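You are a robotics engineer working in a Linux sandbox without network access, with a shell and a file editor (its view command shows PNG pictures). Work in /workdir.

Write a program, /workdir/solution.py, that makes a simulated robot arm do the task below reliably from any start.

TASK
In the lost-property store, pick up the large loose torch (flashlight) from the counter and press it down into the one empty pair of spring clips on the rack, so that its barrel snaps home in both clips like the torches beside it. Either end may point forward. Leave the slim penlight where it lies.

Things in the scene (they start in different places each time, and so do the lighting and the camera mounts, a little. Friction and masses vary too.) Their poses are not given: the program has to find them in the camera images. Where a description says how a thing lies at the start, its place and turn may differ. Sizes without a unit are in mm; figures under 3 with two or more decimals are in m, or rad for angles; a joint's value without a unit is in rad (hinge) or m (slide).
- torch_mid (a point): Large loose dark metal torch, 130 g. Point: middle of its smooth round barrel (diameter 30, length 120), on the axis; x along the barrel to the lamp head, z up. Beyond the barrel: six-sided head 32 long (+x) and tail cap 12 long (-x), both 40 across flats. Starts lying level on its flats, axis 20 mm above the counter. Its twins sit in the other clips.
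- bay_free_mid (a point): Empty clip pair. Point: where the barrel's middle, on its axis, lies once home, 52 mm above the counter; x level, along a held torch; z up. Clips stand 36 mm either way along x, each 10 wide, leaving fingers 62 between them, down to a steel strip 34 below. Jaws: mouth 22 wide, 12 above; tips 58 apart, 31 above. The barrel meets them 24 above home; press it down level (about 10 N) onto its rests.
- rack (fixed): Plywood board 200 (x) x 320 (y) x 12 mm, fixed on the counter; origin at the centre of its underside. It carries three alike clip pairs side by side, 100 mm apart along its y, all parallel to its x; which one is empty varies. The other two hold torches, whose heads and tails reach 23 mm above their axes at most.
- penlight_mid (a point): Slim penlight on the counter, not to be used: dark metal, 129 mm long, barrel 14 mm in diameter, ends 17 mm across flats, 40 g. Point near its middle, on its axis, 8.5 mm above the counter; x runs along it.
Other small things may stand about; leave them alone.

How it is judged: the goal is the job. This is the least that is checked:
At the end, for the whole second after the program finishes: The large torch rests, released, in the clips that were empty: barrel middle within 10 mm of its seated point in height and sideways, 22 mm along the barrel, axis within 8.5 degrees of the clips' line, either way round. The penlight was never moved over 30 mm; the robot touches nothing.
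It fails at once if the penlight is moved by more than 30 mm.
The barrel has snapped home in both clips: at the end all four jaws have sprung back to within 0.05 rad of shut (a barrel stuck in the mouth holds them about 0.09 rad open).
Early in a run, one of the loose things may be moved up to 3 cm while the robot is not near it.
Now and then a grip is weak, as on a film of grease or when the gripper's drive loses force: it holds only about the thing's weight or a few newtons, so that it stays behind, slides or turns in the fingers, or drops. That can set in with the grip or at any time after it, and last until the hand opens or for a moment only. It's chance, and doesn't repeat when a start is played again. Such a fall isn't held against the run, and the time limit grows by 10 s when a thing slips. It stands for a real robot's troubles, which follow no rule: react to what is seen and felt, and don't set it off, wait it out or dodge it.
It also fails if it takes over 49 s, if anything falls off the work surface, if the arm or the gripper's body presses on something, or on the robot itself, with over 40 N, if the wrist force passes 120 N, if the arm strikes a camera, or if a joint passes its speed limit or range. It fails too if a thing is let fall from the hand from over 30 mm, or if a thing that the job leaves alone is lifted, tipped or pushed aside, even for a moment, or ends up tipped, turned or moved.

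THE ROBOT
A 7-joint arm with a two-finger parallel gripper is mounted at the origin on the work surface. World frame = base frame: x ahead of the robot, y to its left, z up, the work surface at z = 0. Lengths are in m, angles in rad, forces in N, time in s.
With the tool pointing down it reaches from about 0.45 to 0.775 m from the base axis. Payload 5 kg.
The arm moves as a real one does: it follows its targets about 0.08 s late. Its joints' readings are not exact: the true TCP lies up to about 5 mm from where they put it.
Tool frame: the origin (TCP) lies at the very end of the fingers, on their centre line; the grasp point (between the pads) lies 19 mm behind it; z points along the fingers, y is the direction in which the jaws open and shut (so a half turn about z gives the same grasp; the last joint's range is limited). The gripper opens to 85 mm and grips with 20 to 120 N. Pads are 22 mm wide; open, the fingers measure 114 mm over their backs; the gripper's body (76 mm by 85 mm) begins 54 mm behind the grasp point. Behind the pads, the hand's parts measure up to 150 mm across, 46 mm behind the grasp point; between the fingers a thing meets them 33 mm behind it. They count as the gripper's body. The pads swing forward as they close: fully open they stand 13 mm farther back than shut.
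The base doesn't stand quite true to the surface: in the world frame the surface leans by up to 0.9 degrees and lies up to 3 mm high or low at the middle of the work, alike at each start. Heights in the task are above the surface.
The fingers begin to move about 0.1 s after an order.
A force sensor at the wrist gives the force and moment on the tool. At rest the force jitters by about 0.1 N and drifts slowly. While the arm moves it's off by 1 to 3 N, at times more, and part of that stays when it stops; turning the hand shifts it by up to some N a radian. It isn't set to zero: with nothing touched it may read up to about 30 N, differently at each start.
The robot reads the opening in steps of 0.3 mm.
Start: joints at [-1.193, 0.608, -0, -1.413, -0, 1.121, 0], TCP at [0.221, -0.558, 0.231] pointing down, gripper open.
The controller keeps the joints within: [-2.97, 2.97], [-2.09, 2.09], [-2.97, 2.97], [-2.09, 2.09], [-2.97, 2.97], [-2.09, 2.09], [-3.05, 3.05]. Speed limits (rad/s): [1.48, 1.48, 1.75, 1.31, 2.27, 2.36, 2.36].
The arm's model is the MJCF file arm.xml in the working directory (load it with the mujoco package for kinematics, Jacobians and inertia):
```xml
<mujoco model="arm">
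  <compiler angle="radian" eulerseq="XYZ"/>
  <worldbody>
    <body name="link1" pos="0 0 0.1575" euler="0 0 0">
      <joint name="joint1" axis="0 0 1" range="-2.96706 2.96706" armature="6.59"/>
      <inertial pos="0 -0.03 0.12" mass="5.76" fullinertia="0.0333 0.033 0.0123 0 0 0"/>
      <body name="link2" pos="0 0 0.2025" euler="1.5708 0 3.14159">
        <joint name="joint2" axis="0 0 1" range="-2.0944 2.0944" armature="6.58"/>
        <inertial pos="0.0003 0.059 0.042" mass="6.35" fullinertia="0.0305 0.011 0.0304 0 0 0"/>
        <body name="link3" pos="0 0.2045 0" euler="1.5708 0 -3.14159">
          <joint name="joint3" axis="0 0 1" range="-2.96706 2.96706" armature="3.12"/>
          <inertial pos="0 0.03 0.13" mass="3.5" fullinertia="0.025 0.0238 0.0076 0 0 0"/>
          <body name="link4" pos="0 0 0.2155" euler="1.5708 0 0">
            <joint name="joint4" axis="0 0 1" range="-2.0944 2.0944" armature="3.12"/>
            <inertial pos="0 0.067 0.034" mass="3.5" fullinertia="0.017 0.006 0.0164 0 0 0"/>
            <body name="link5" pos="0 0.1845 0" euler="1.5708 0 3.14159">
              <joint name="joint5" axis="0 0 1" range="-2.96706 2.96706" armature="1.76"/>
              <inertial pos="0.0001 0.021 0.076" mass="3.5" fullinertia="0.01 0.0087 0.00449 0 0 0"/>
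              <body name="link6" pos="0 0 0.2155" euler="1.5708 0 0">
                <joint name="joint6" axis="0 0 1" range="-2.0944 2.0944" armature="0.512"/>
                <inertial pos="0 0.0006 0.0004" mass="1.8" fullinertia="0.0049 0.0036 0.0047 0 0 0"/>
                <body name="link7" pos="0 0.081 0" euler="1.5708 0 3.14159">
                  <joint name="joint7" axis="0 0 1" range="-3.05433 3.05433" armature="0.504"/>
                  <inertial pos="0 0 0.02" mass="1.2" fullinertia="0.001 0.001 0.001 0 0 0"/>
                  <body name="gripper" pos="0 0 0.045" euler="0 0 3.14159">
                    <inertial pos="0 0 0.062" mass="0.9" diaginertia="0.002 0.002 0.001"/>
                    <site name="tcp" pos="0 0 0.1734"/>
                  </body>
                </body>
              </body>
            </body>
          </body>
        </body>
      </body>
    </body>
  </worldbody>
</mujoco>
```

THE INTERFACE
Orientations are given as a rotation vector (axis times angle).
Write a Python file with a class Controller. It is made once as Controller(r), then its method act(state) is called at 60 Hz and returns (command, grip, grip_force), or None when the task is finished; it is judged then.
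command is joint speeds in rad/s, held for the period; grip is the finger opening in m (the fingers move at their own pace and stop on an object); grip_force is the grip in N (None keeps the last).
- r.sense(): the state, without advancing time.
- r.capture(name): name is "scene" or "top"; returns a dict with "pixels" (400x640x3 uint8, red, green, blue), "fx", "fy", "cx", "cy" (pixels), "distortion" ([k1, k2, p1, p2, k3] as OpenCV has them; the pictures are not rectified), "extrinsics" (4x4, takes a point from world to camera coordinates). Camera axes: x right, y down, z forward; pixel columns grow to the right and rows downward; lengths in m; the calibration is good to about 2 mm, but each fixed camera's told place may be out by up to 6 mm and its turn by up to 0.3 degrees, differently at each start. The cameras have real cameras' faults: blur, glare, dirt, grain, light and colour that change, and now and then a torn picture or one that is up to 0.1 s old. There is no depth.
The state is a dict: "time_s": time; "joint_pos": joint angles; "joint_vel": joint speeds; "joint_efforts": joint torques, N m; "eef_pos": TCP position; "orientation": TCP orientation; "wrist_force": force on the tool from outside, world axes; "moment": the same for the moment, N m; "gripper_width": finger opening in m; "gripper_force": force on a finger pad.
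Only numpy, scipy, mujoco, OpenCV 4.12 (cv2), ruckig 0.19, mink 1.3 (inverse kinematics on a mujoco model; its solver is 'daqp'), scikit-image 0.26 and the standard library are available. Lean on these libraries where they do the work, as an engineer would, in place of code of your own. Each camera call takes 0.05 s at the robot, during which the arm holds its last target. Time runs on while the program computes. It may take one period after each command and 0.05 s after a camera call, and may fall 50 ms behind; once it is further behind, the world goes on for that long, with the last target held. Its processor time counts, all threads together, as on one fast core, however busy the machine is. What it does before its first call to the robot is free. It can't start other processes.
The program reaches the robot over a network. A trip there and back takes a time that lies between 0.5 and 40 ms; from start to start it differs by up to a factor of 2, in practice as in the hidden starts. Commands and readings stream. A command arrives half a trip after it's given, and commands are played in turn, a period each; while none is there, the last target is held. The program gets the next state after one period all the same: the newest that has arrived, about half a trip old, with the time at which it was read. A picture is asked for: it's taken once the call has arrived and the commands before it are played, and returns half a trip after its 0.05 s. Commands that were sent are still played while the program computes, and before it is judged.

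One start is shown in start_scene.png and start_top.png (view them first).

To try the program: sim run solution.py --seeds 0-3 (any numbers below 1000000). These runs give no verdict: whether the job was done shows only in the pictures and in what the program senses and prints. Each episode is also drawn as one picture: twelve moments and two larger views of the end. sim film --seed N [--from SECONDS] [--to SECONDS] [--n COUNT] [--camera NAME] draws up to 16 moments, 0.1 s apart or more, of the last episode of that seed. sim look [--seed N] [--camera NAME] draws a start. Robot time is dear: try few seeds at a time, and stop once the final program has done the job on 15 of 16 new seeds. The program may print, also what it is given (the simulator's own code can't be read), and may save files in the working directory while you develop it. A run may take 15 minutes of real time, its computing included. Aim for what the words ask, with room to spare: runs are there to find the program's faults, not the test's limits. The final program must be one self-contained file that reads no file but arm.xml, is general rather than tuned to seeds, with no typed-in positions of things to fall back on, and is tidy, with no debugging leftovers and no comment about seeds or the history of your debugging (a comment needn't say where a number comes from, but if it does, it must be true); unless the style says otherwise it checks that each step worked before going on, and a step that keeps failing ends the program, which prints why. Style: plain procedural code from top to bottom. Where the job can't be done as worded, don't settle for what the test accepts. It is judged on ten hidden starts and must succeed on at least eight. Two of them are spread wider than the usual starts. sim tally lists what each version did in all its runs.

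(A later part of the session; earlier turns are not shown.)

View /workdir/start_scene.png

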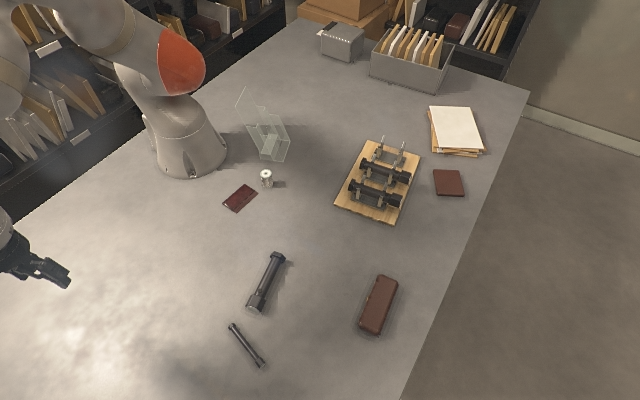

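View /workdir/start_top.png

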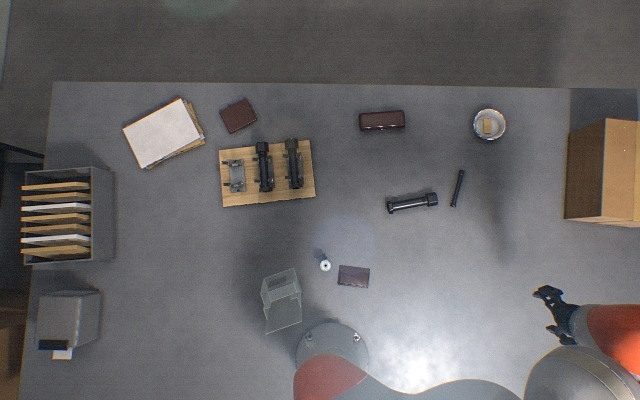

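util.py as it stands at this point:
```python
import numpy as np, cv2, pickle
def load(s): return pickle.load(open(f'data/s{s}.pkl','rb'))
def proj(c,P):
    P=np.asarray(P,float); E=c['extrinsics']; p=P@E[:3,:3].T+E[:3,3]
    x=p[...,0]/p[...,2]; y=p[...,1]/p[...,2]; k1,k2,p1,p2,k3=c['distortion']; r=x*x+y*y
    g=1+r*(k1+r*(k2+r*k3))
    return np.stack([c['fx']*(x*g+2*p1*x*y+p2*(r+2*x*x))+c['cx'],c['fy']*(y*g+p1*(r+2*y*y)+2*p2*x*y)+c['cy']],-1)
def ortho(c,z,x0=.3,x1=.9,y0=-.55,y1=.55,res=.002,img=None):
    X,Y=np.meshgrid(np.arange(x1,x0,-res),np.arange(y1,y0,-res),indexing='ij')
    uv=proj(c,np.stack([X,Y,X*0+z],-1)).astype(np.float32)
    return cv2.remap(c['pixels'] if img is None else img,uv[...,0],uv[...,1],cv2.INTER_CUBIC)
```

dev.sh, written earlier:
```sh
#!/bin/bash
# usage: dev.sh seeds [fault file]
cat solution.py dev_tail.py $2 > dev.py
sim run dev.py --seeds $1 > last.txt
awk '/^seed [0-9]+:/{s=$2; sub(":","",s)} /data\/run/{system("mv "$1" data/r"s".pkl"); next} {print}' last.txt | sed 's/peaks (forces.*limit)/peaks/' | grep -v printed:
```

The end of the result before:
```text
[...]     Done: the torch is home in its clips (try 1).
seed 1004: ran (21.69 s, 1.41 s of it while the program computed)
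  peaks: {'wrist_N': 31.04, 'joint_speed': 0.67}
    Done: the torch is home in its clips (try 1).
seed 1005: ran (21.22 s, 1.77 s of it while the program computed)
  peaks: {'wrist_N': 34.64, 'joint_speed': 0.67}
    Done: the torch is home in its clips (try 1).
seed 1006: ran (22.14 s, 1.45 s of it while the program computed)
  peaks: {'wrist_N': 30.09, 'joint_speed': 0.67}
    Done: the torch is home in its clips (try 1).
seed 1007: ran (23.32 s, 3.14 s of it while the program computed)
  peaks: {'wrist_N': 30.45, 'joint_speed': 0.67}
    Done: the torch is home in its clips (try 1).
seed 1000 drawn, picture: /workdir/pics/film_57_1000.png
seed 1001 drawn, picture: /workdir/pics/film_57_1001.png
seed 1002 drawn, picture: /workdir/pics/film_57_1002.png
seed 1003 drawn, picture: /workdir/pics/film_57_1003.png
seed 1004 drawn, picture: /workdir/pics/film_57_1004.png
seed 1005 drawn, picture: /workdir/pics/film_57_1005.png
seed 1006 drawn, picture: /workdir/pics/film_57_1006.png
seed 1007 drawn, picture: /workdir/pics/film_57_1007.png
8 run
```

```bash
cd /workdir; sim run solution.py --seeds 1008-1015 | sed 's/peaks (forces.*limit)/peaks/' | grep -v -e printed: -e drawn; python - <<'E'
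import cv2,glob,numpy as np
for k in range(2):
    T=[]
    for s in range(1000+8*k,1008+8*k):
        im=cv2.imread(glob.glob(f'pics/film_*_{s}.png')[0])
        first=cv2.resize(im[40:225,60:260],(324,300),interpolation=cv2.INTER_CUBIC)
        t=np.hstack([first,im[675+70:675+370,100:500][:,:340],im[675+70:675+370,600+200:600+500]])
        T.append(cv2.putText(t.copy(),str(s),(4,20),0,.7,(0,255,255),2))
    cv2.imwrite(f'pics/end{k}.png',np.vstack([np.hstack(T[i:i+2]) for i in range(0,8,2)]))
E
```

View /workdir/pics/end0.png

View /workdir/pics/end1.png

```text
seed 1008: ran (22.26 s, 1.75 s of it while the program computed)
  peaks: {'wrist_N': 28.34, 'joint_speed': 0.67}
    Done: the torch is home in its clips (try 1).
seed 1009: ran (22.68 s, 1.7 s of it while the program computed)
  peaks: {'wrist_N': 29.95, 'joint_speed': 0.67}
    Done: the torch is home in its clips (try 1).
seed 1010: ran (22.62 s, 1.57 s of it while the program computed)
  peaks: {'wrist_N': 30.48, 'joint_speed': 0.67}
    Done: the torch is home in its clips (try 1).
seed 1011: ran (21.11 s, 1.67 s of it while the program computed)
  peaks: {'wrist_N': 28.76, 'joint_speed': 0.67}
    Done: the torch is home in its clips (try 1).
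seed 1012: ran (20.96 s, 1.34 s of it while the program computed)
  peaks: {'wrist_N': 31.69, 'joint_speed': 0.67}
    Done: the torch is home in its clips (try 1).
seed 1013: ran (22.17 s, 1.53 s of it while the program computed)
  peaks: {'wrist_N': 36.76, 'joint_speed': 0.67}
    Done: the torch is home in its clips (try 1).
seed 1014: ran (21.95 s, 1.91 s of it while the program computed)
  peaks: {'wrist_N': 34.03, 'joint_speed': 0.67}
    Done: the torch is home in its clips (try 1).
seed 1015: ran (22.53 s, 1.12 s of it while the program computed)
  peaks: {'wrist_N': 27.14, 'joint_speed': 0.67}
    Done: the torch is home in its clips (try 1).
8 run
```

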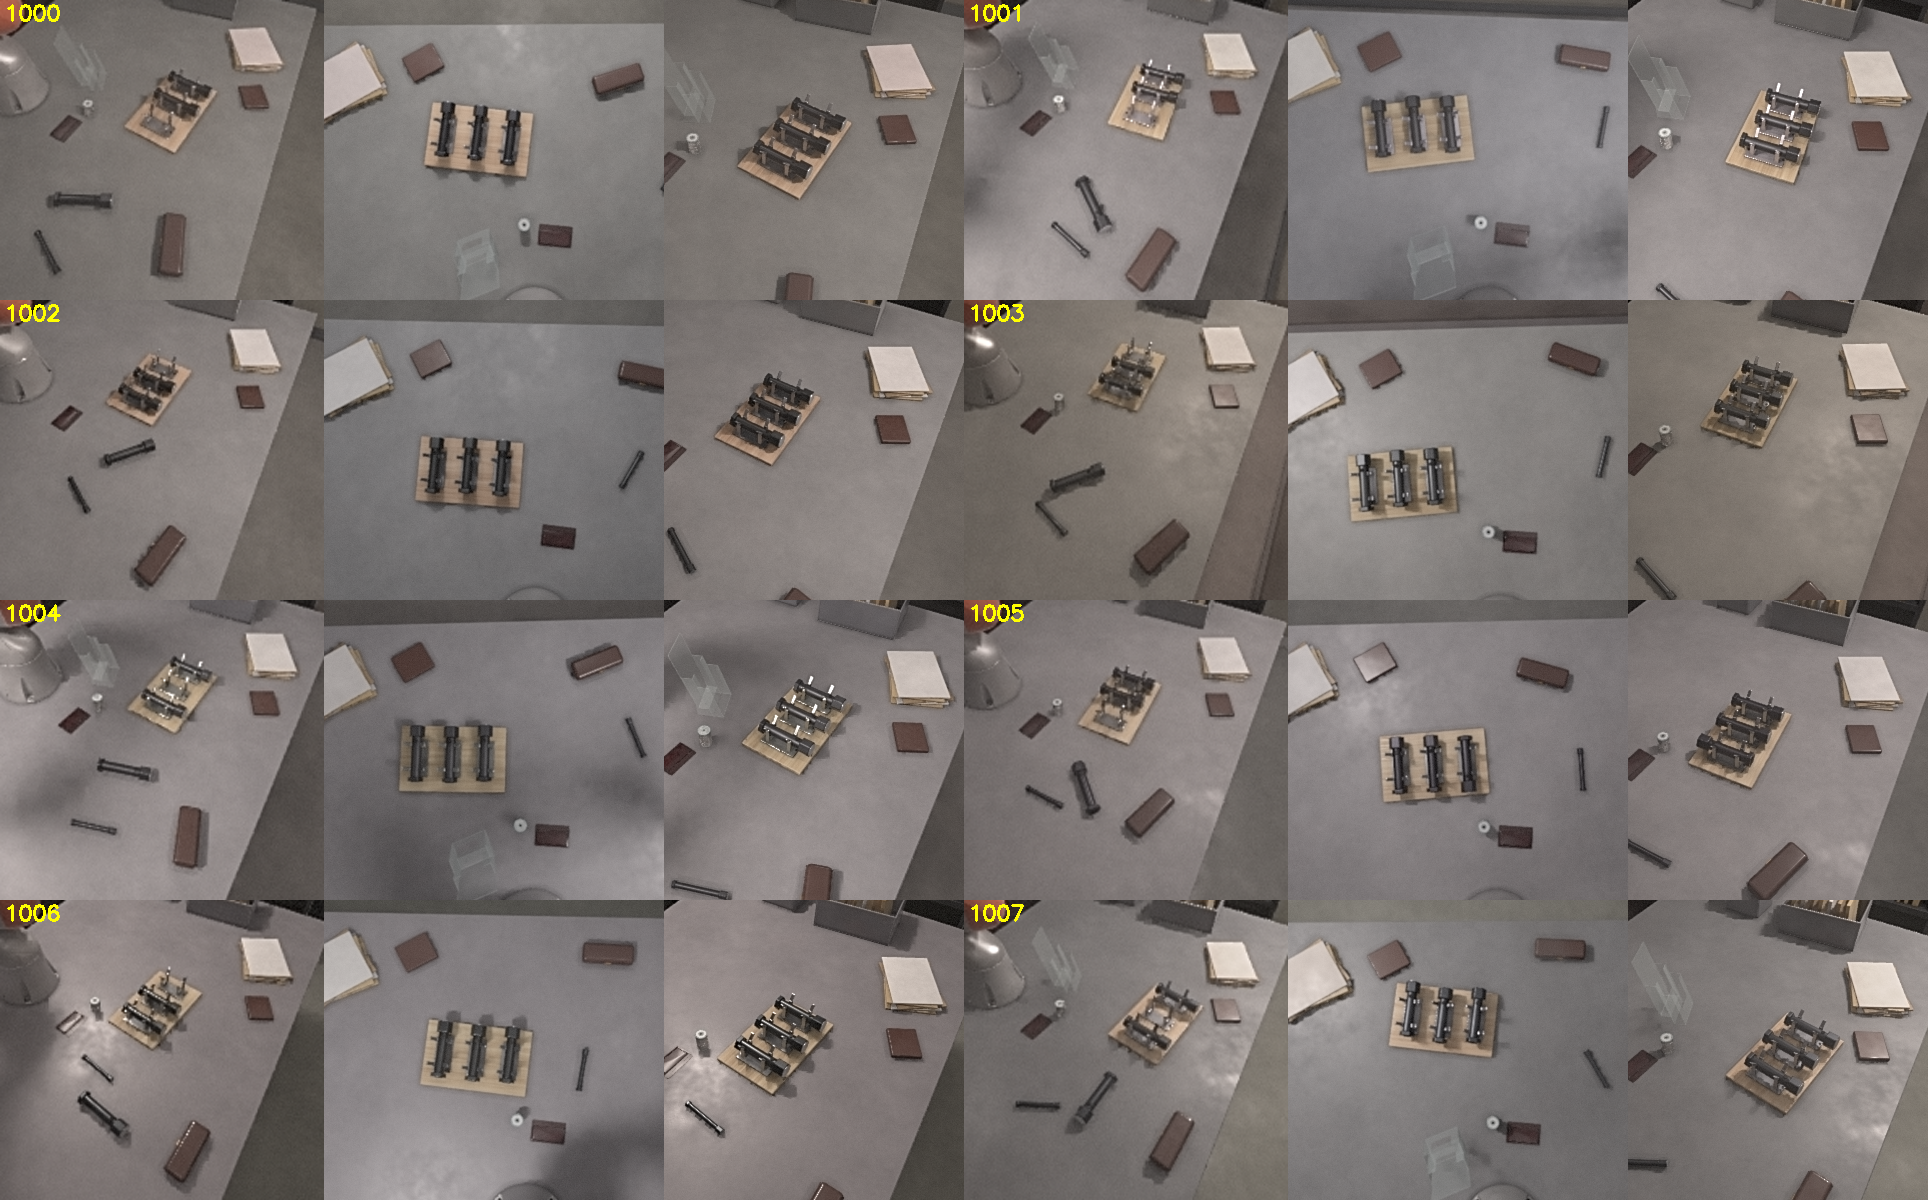

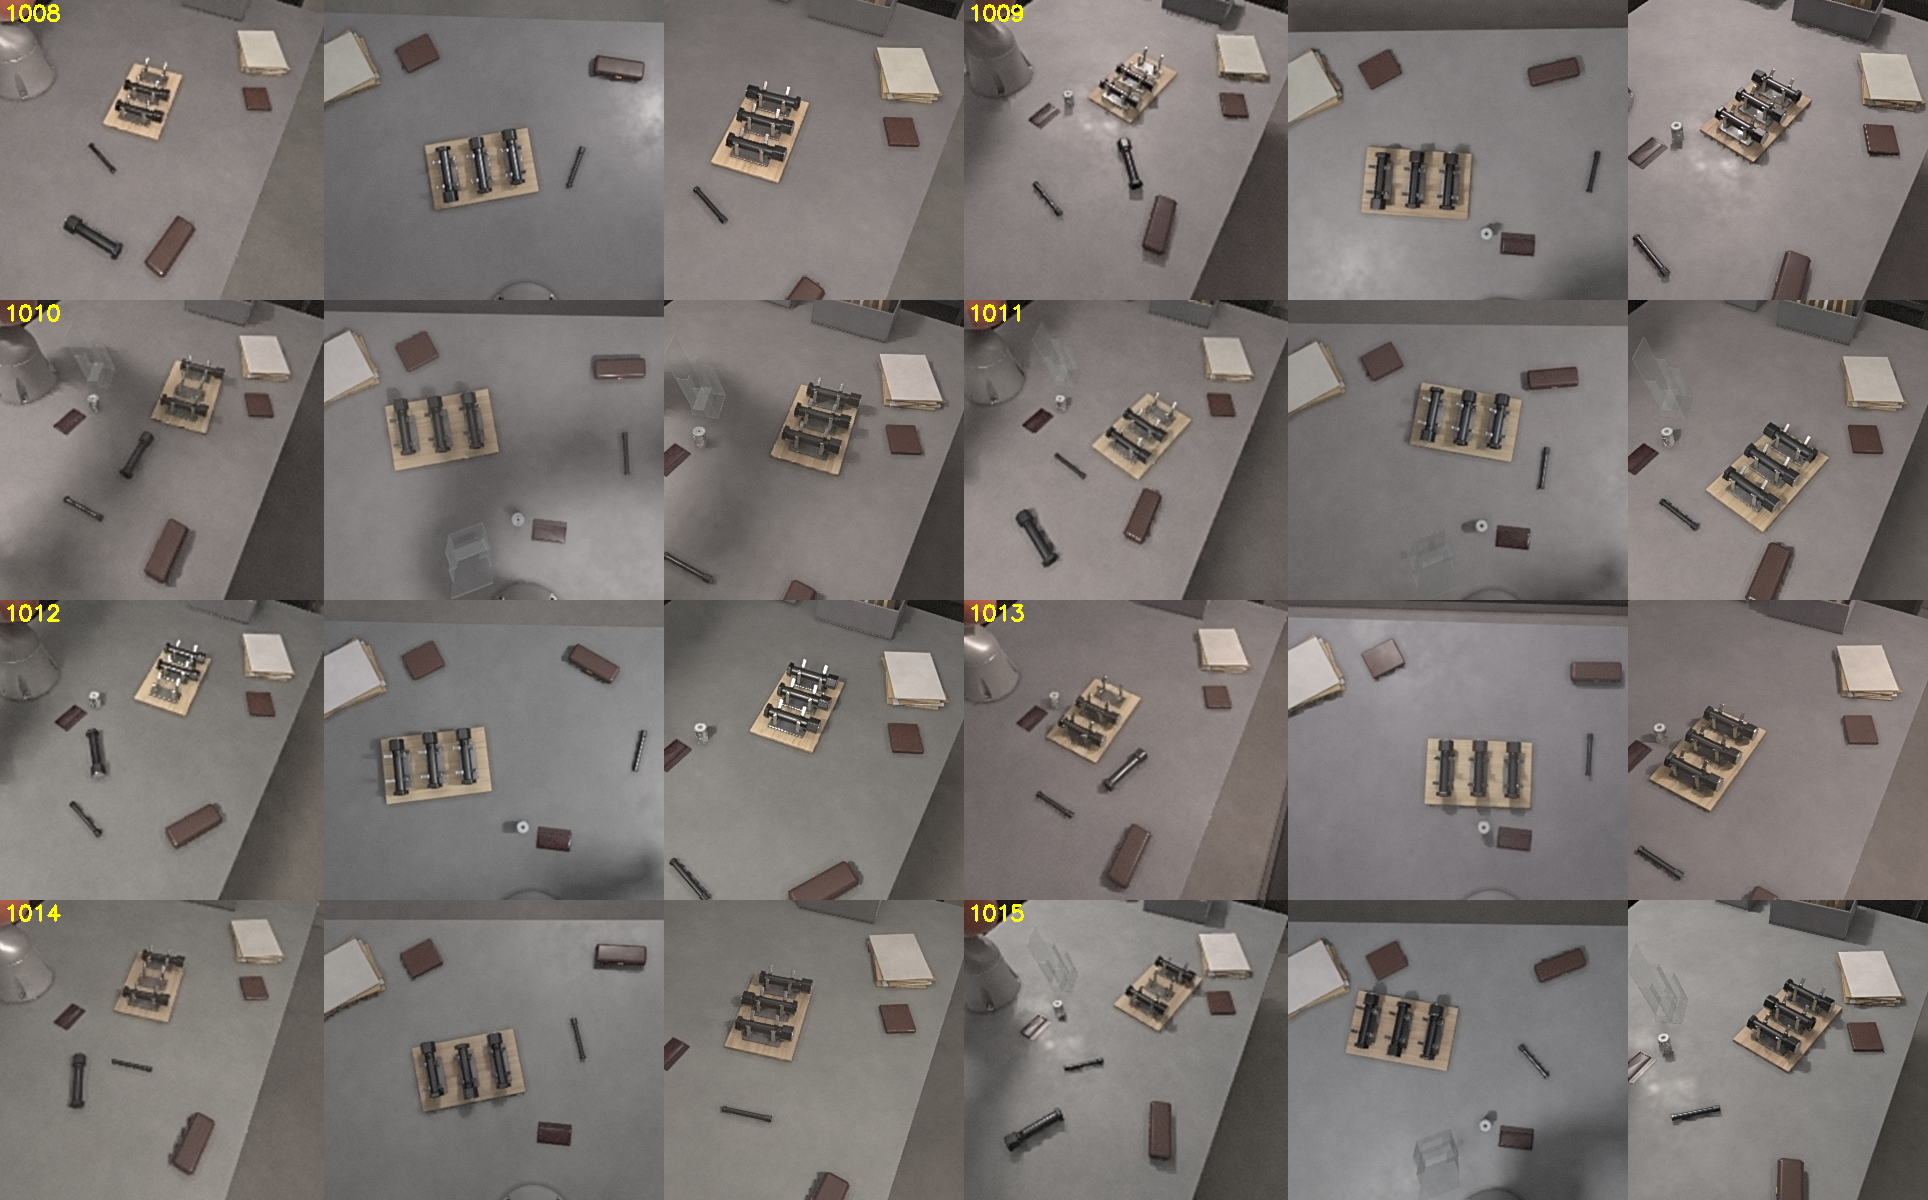

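```bash
cd /workdir; sim tally; grep -n -i -E "seed|debug|open\(|pickle" solution.py; mkdir -p dev; mv dev.py dev.sh dev_tail.py exp*.py f_*.py grab.py old.py show.py t2.py tv*.py util.py vision.py last.txt map.txt data dev/; ls
```

```text
version 1, grab.py: 2 runs, on seeds 0-1; peak wrist force 0 N, highest fall 0 mm, largest shift of a thing to be left alone 0 mm
version 2, grab.py: 22 runs, on seeds 2-23; peak wrist force 0 N, highest fall 0 mm, largest shift of a thing to be left alone 0 mm
version 3, exp.py: 3 runs, on seeds 3-5; peak wrist force 59 N, highest fall 0 mm, largest shift of a thing to be left alone 0 mm
version 4, dev.py: 8 runs, on seeds 0-7; peak wrist force 26 N, highest fall 0 mm, largest shift of a thing to be left alone 0 mm
version 5, dev.py: 2 runs, on seeds 8-9; peak wrist force 31 N, highest fall 0 mm, largest shift of a thing to be left alone 0 mm
version 6, dev.py: 2 runs, on seeds 10-11; peak wrist force 26 N, highest fall 1 mm, largest shift of a thing to be left alone 0 mm
version 7, dev.py: 4 runs, on seeds 12-15; peak wrist force 44 N, highest fall 63 mm, largest shift of a thing to be left alone 30 mm
version 8, dev.py: 2 runs, on seeds 16-17; peak wrist force 46 N, highest fall 0 mm, largest shift of a thing to be left alone 0 mm
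version 9, dev.py: 2 runs, on seeds 18-19; peak wrist force 31 N, highest fall 0 mm, largest shift of a thing to be left alone 0 mm
version 10, dev.py: 2 runs, on seeds 20-21; peak wrist force 33 N, highest fall 0 mm, largest shift of a thing to be left alone 0 mm
version 11, solution.py as it stands: 16 runs, on seeds 1000-1015; peak wrist force 37 N, highest fall 0 mm, largest shift of a thing to be left alone 0 mm
arm.xml
dev
pics
solution.py
start_scene.png
start_top.png
```

```bash
cd /workdir; PYTHONPATH=dev python - <<'E'
import pickle,cv2,numpy as np,glob
from util import ortho
rows=[]
for s in (12,13,14):
    o=pickle.load(open(f'dev/data/r{s}.pkl','rb')); sc=o['scene']; x,y=sc['rack'][:2]
    V=[sc['empty_views']['top']]+[v for t,v,p in o['looks'] if t=='again'][::2]
    rows.append(np.hstack([cv2.resize(ortho(v,.05,x-.3,x+.2,y-.3,y+.2,.00125),(400,400)) for v in V])[...,::-1])
cv2.imwrite('pics/z.png',np.vstack(rows))
E
sim film --seed 15 --from 11.5 --to 26.5 --n 16 --camera scene
```

View /workdir/pics/z.png

View /workdir/pics/film_43_15.png

```text
picture: /workdir/pics/part_4_15.png
Traceback (most recent call last):
  File "<stdin>", line 1, in <module>
ModuleNotFoundError: No module named 'cv2'
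```

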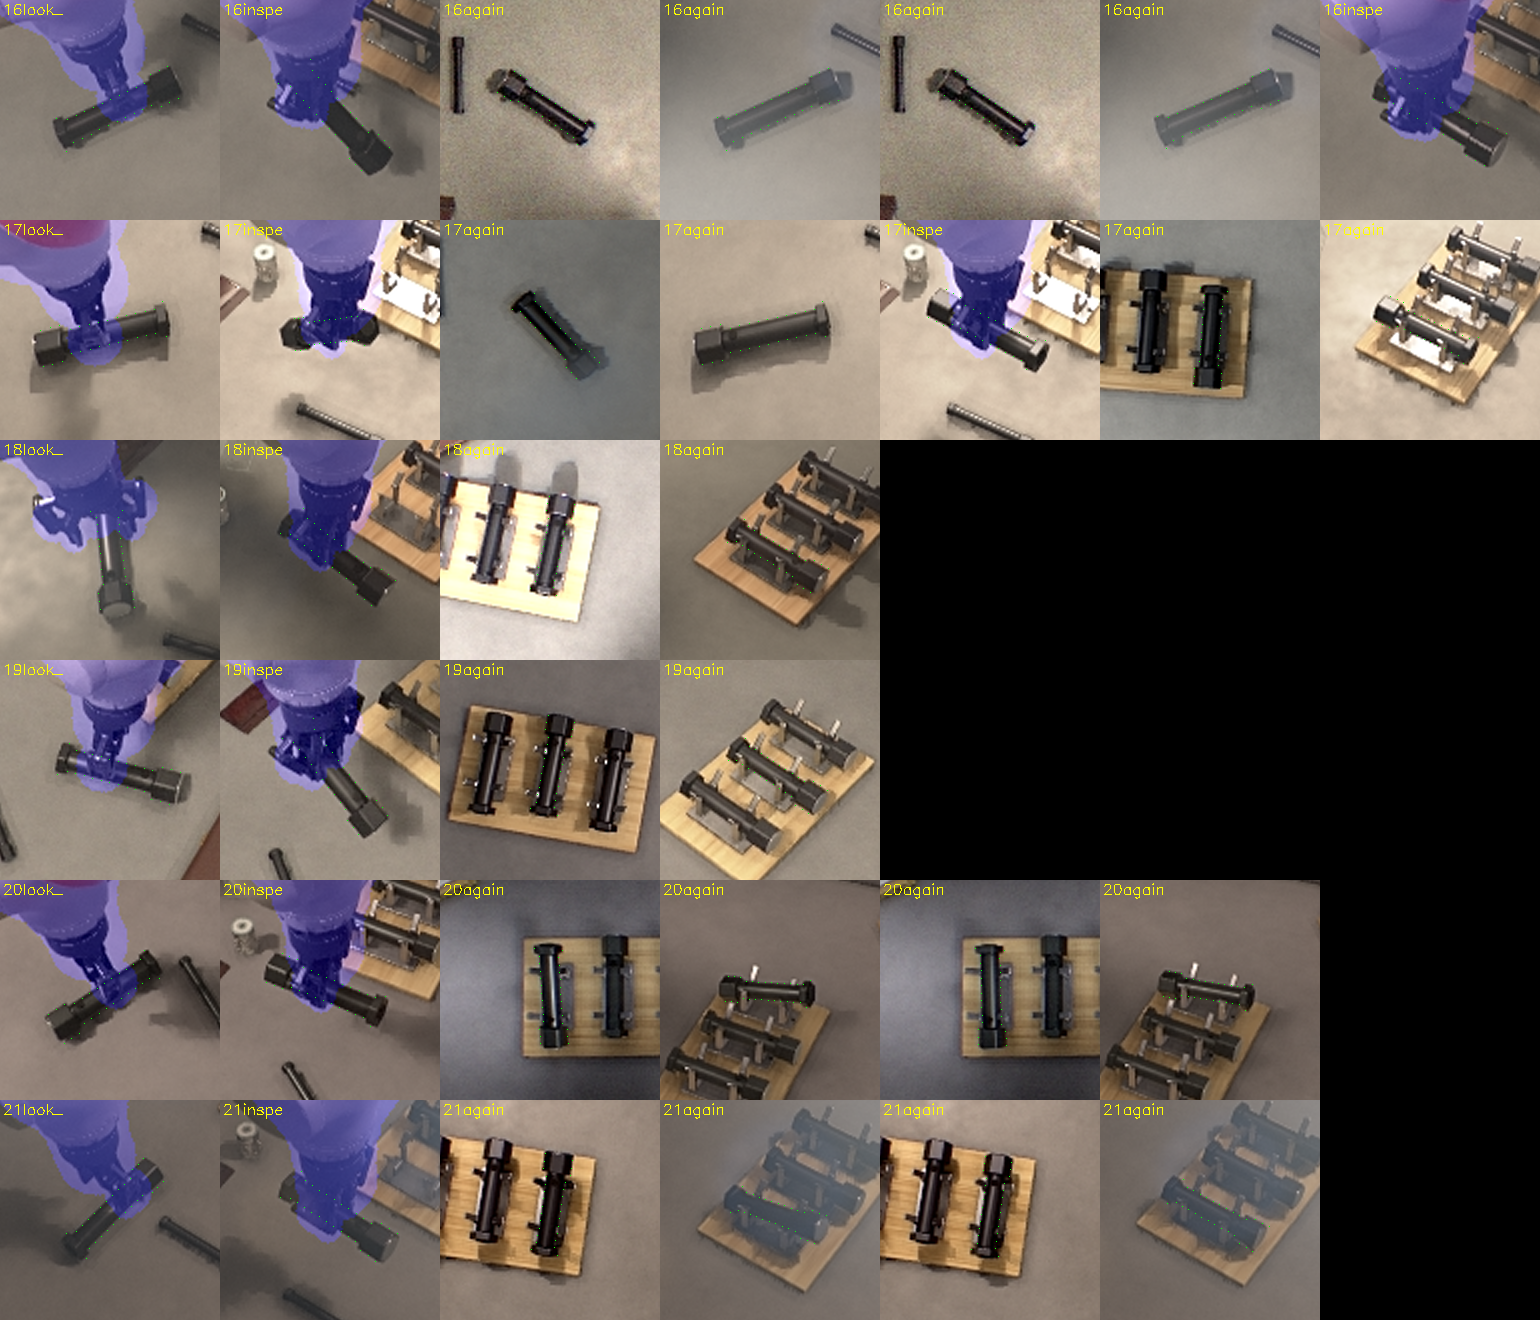

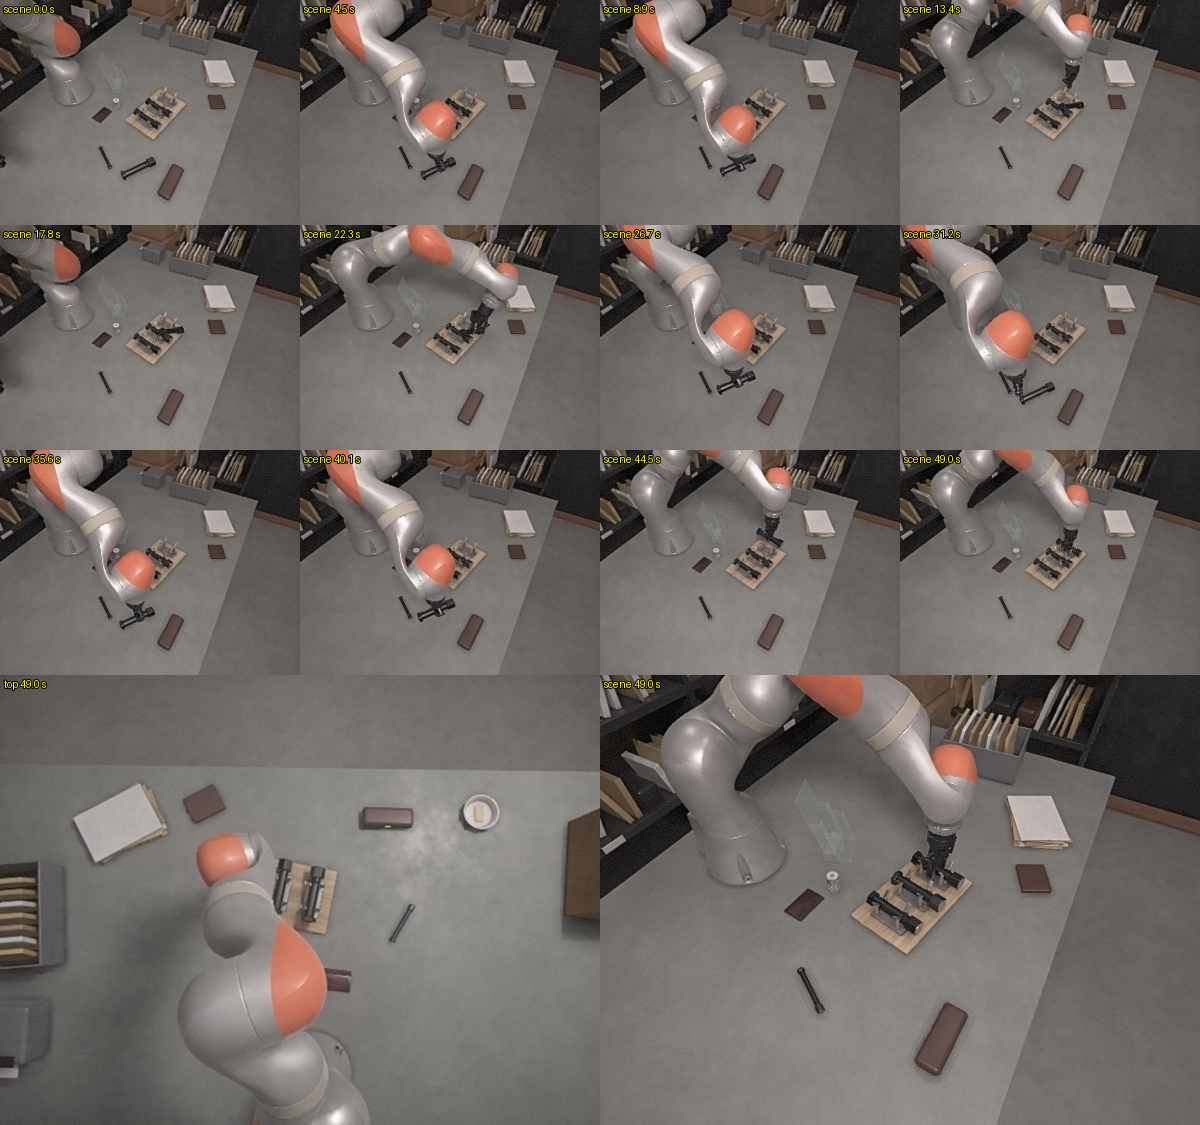

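```bash
cd /workdir/dev; python - <<'E'
import pickle,cv2,numpy as np,glob
from util import ortho
rows=[]
for s in (12,13,14):
    o=pickle.load(open(f'data/r{s}.pkl','rb')); sc=o['scene']; x,y=sc['rack'][:2]
    V=[sc['empty_views']['top']]+[v for t,v,p in o['looks'] if t=='again'][::2]
    rows.append(np.hstack([cv2.resize(ortho(v,.05,x-.3,x+.2,y-.3,y+.2,.00125),(400,400)) for v in V])[...,::-1])
cv2.imwrite('../pics/twins.png',np.vstack(rows))
E
```

View /workdir/pics/twins.png

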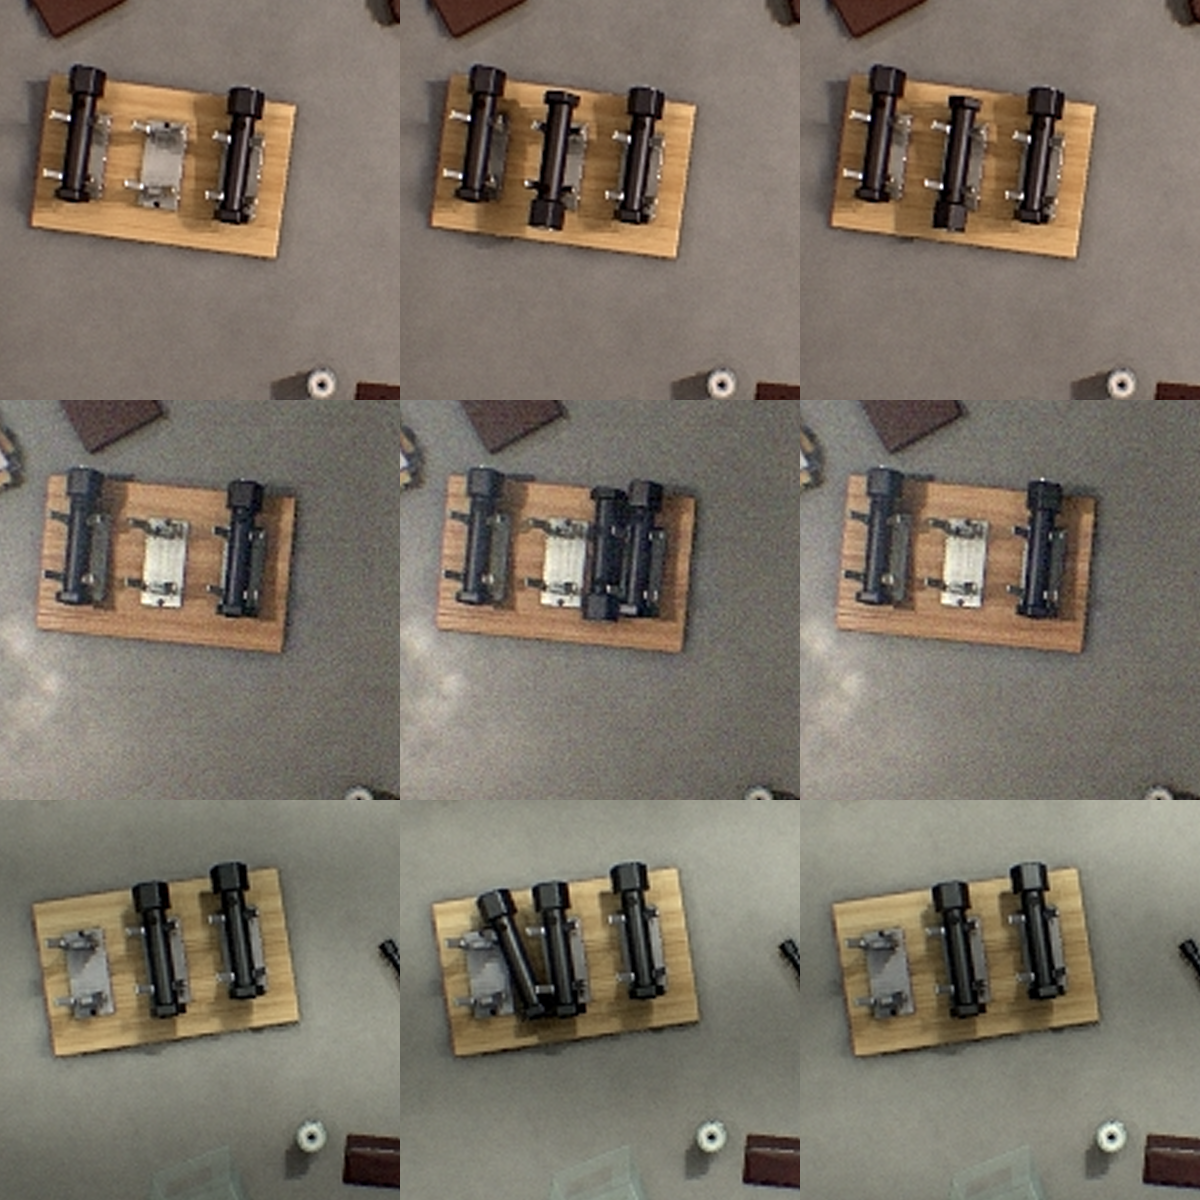

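```bash
cd /workdir; mkdir -p data; for p in "13 -0.1319" "14 -0.0268"; do set -- $p; sed "s/G.y=np.random.*\[1\]); G.k=0/G.y=$2; G.k=0/" dev/f_rack.py | cat solution.py dev/dev_tail.py - > drop$1.py; sim run drop$1.py --seeds $1 | grep -v -e follow -e printed; done; sim tally | tail -3; mv drop*.py dev/; mv data/* dev/data/; rmdir data
```

```text
seed 13: ran (40.75 s, 2.77 s of it while the program computed)
  peaks (forces smoothed over 0.04 s; joint_speed as a share of its limit): {'wrist_N': 29.42, 'joint_speed': 0.68}
    survey torch [ 549.7 -154.3   20.   204.5    0. ] home [616.7 279.7  52.   -5.5   0. ] t 1.9167
      7.8  lower in grip -> -0.1 counter 0.0 drift [0. 0.] w 60.0
    drop at -0.1319
     11.2  masked fit torch [ 2.8  0.9  0.   0.  -1. ] 0.75
     17.3  lower in press -> None counter 4.5 drift [0.  0.2] w 0.0
     17.3 press the torch left the hand over the clips
     21.2 again None [601.5 229.4  33.7 167.8  -3.6] from home [-10.3 -51.5 -18.3  -6.8] c 0.44
    Try 1 failed: the torch left the hand over the clips.
      plan open 49 station -0
     27.2  lower in grip -> None counter 4.5 drift [0. 0.] w 49.1
     30.2  masked fit torch [-3.3  0.2  0.   0.  -0.6] 0.67
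     35.3  lower in press -> 43.0 counter 4.5 drift [0.1 0.8] w 28.4
     38.9 again None [618.7 279.6  54.1 174.1  -2.3] from home [ 2.   0.1  2.1 -0.4] c 0.60
    Done: the torch is home in its clips (try 2).
    data/run1799220377648918019.pkl
seed 13 drawn, picture: /workdir/pics/film_66_13.png
1 run
seed 14: stopped at 49.00 s: out of time (49.0 s, 4.55 s of it while the program computed)
  peaks (forces smoothed over 0.04 s; joint_speed as a share of its limit): {'wrist_N': 26.79, 'joint_speed': 0.68}
    survey torch [ 509.3 -224.1   20.    35.7    0. ] home [514.9 320.8  52.    8.4   0. ] t 1.775
      7.2  lower in grip -> 0.1 counter 0.0 drift [0. 0.] w 60.0
    drop at -0.0268
     10.5  masked fit torch [-10.8   3.9   0.    0.   -3.3] 0.75
     17.0  lower in press -> None counter 4.6 drift [ 0.1 -0.8] w 0.0
     17.0 press the torch left the hand over the clips
     21.0 again None [553.5 263.7  62.7 215.   14.4] from home [ 29.8 -62.2  10.7  26.5] c 0.49
    Try 1 failed: the torch left the hand over the clips.
      plan open 38 station -25
     25.8  lower in grip -> 86.6 counter 4.6 drift [0. 0.] w 38.1
     25.8 grip something is in the fingers' way
     28.8 again None [553.3 263.3  63.2 214.9  14.3] from home [ 29.6 -62.5  11.2  26.5] c 0.49
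    Try 2 failed: something is in the fingers' way.
      plan open 38 station -25
     33.8  lower in grip -> 87.1 counter 4.6 drift [0. 0.] w 38.1
     33.8 grip something is in the fingers' way
     36.8 again None [553.5 264.   62.1 214.9  14.4] from home [ 29.8 -61.8  10.1  26.4] c 0.50
    Try 3 failed: something is in the fingers' way.
      plan open 38 station -25
     41.6  lower in grip -> 86.6 counter 4.6 drift [0. 0.] w 38.1
     41.6 grip something is in the fingers' way
     44.6 again None [531.3 281.5  39.8  16.2  -0.2] from home [ 10.4 -41.3 -12.2   7.8] c 0.49
    Try 4 failed: something is in the fingers' way.
      plan open 50 station -5
     48.9  lower in grip -> 79.8 counter 4.6 drift [0. 0.] w 49.6
     48.9 grip something is in the fingers' way
seed 14 drawn, picture: /workdir/pics/film_67_14.png
1 run
version 11, solution.py as it stands: 16 runs, on seeds 1000-1015; peak wrist force 37 N, highest fall 0 mm, largest shift of a thing to be left alone 0 mm
version 12, drop13.py: 1 runs, on seeds 13; peak wrist force 29 N, highest fall 36 mm, largest shift of a thing to be left alone 28 mm
version 13, drop14.py: 1 runs, on seeds 14; peak wrist force 27 N, highest fall 36 mm, largest shift of a thing to be left alone 0 mm
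```

View /workdir/pics/film_66_13.png

```bash
cd /workdir/dev; python - <<'E'
import pickle,cv2,numpy as np,glob
o=pickle.load(open('data/run1799220377648918019.pkl','rb')); sc=o['scene']
A=[v for t,v,p in o['looks'] if t=='again']
rows=[]
for i,n in enumerate(('top','scene')):
    a=sc['empty_views'][n]['pixels']; b=A[-2+i]['pixels']
    rows.append(np.hstack([a,b,np.clip(cv2.GaussianBlur(np.abs(a.astype(np.float32)-b),(0,0),1)*3,0,255).astype(np.uint8)]))
cv2.imwrite('../pics/twins.png',np.vstack(rows)[...,::-1])
E
```

View /workdir/pics/twins.png

View /workdir/pics/film_67_14.png

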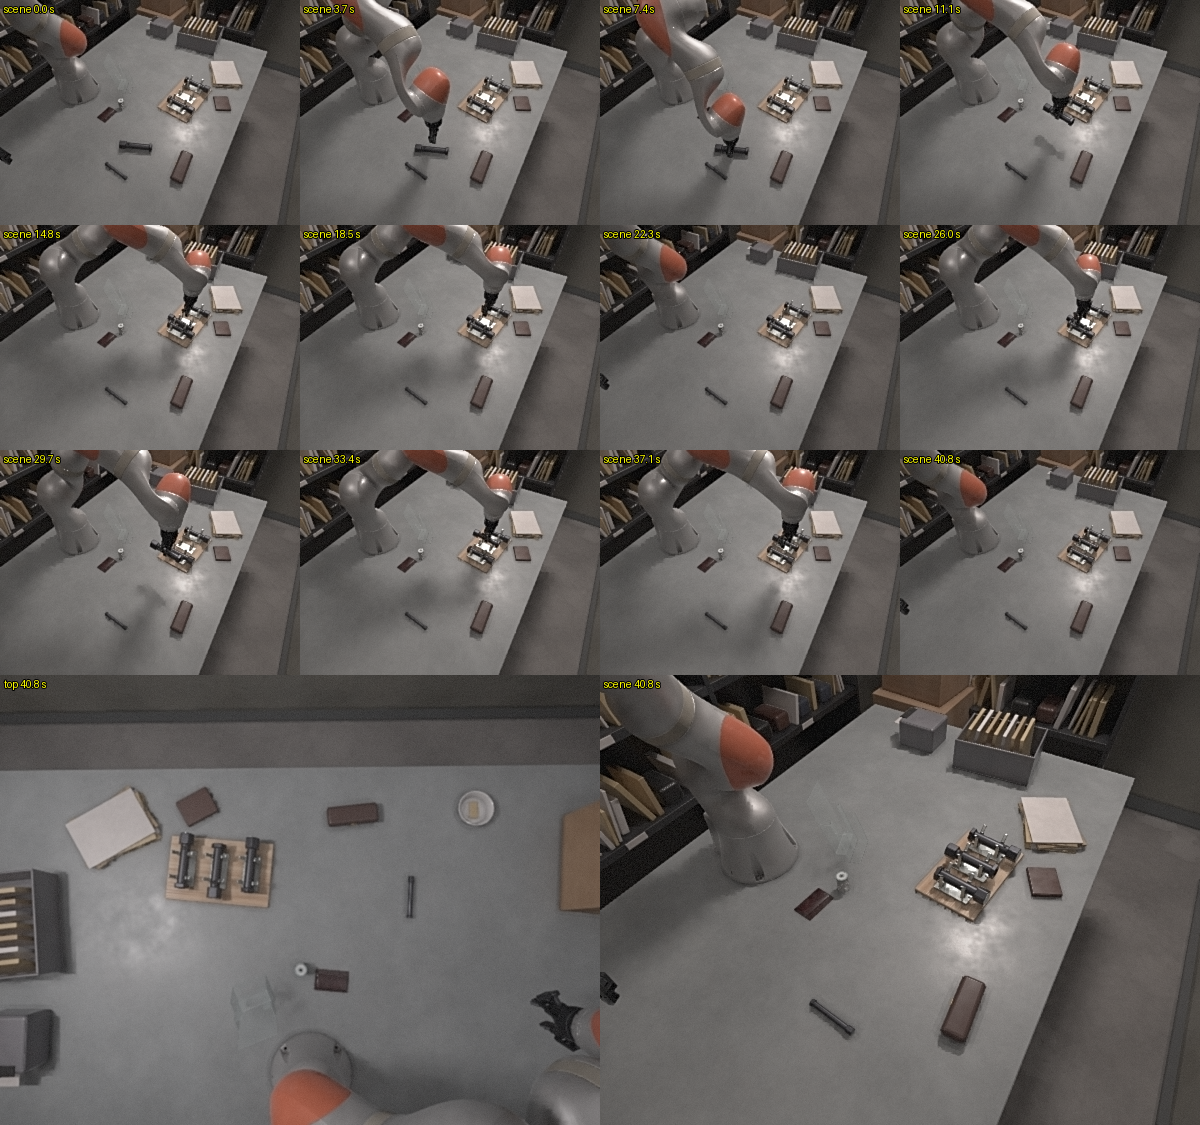

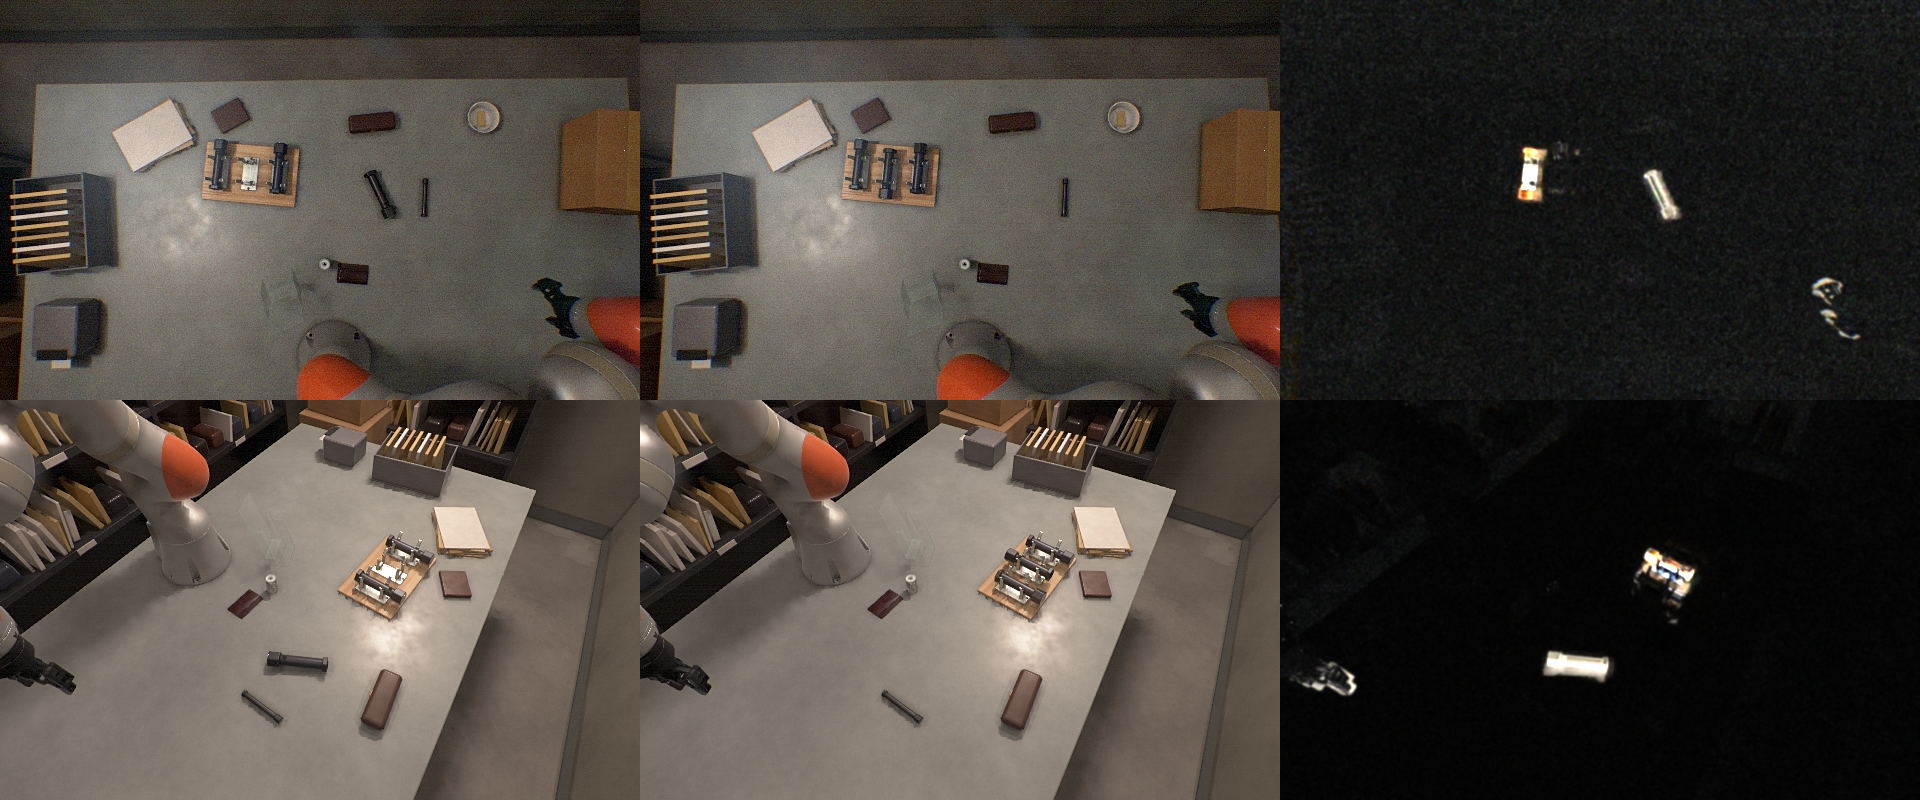

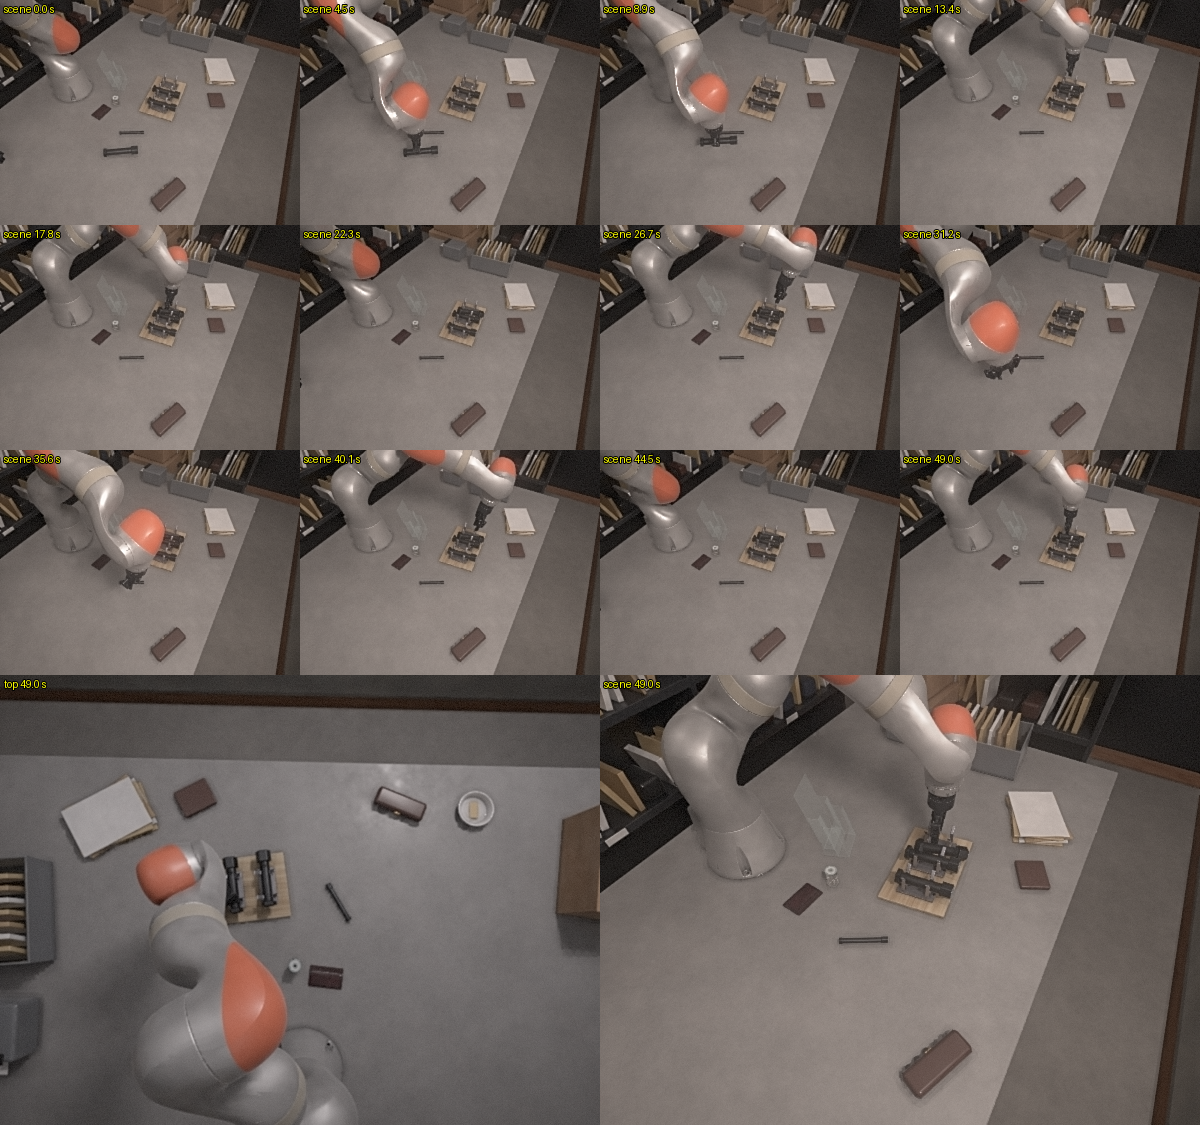

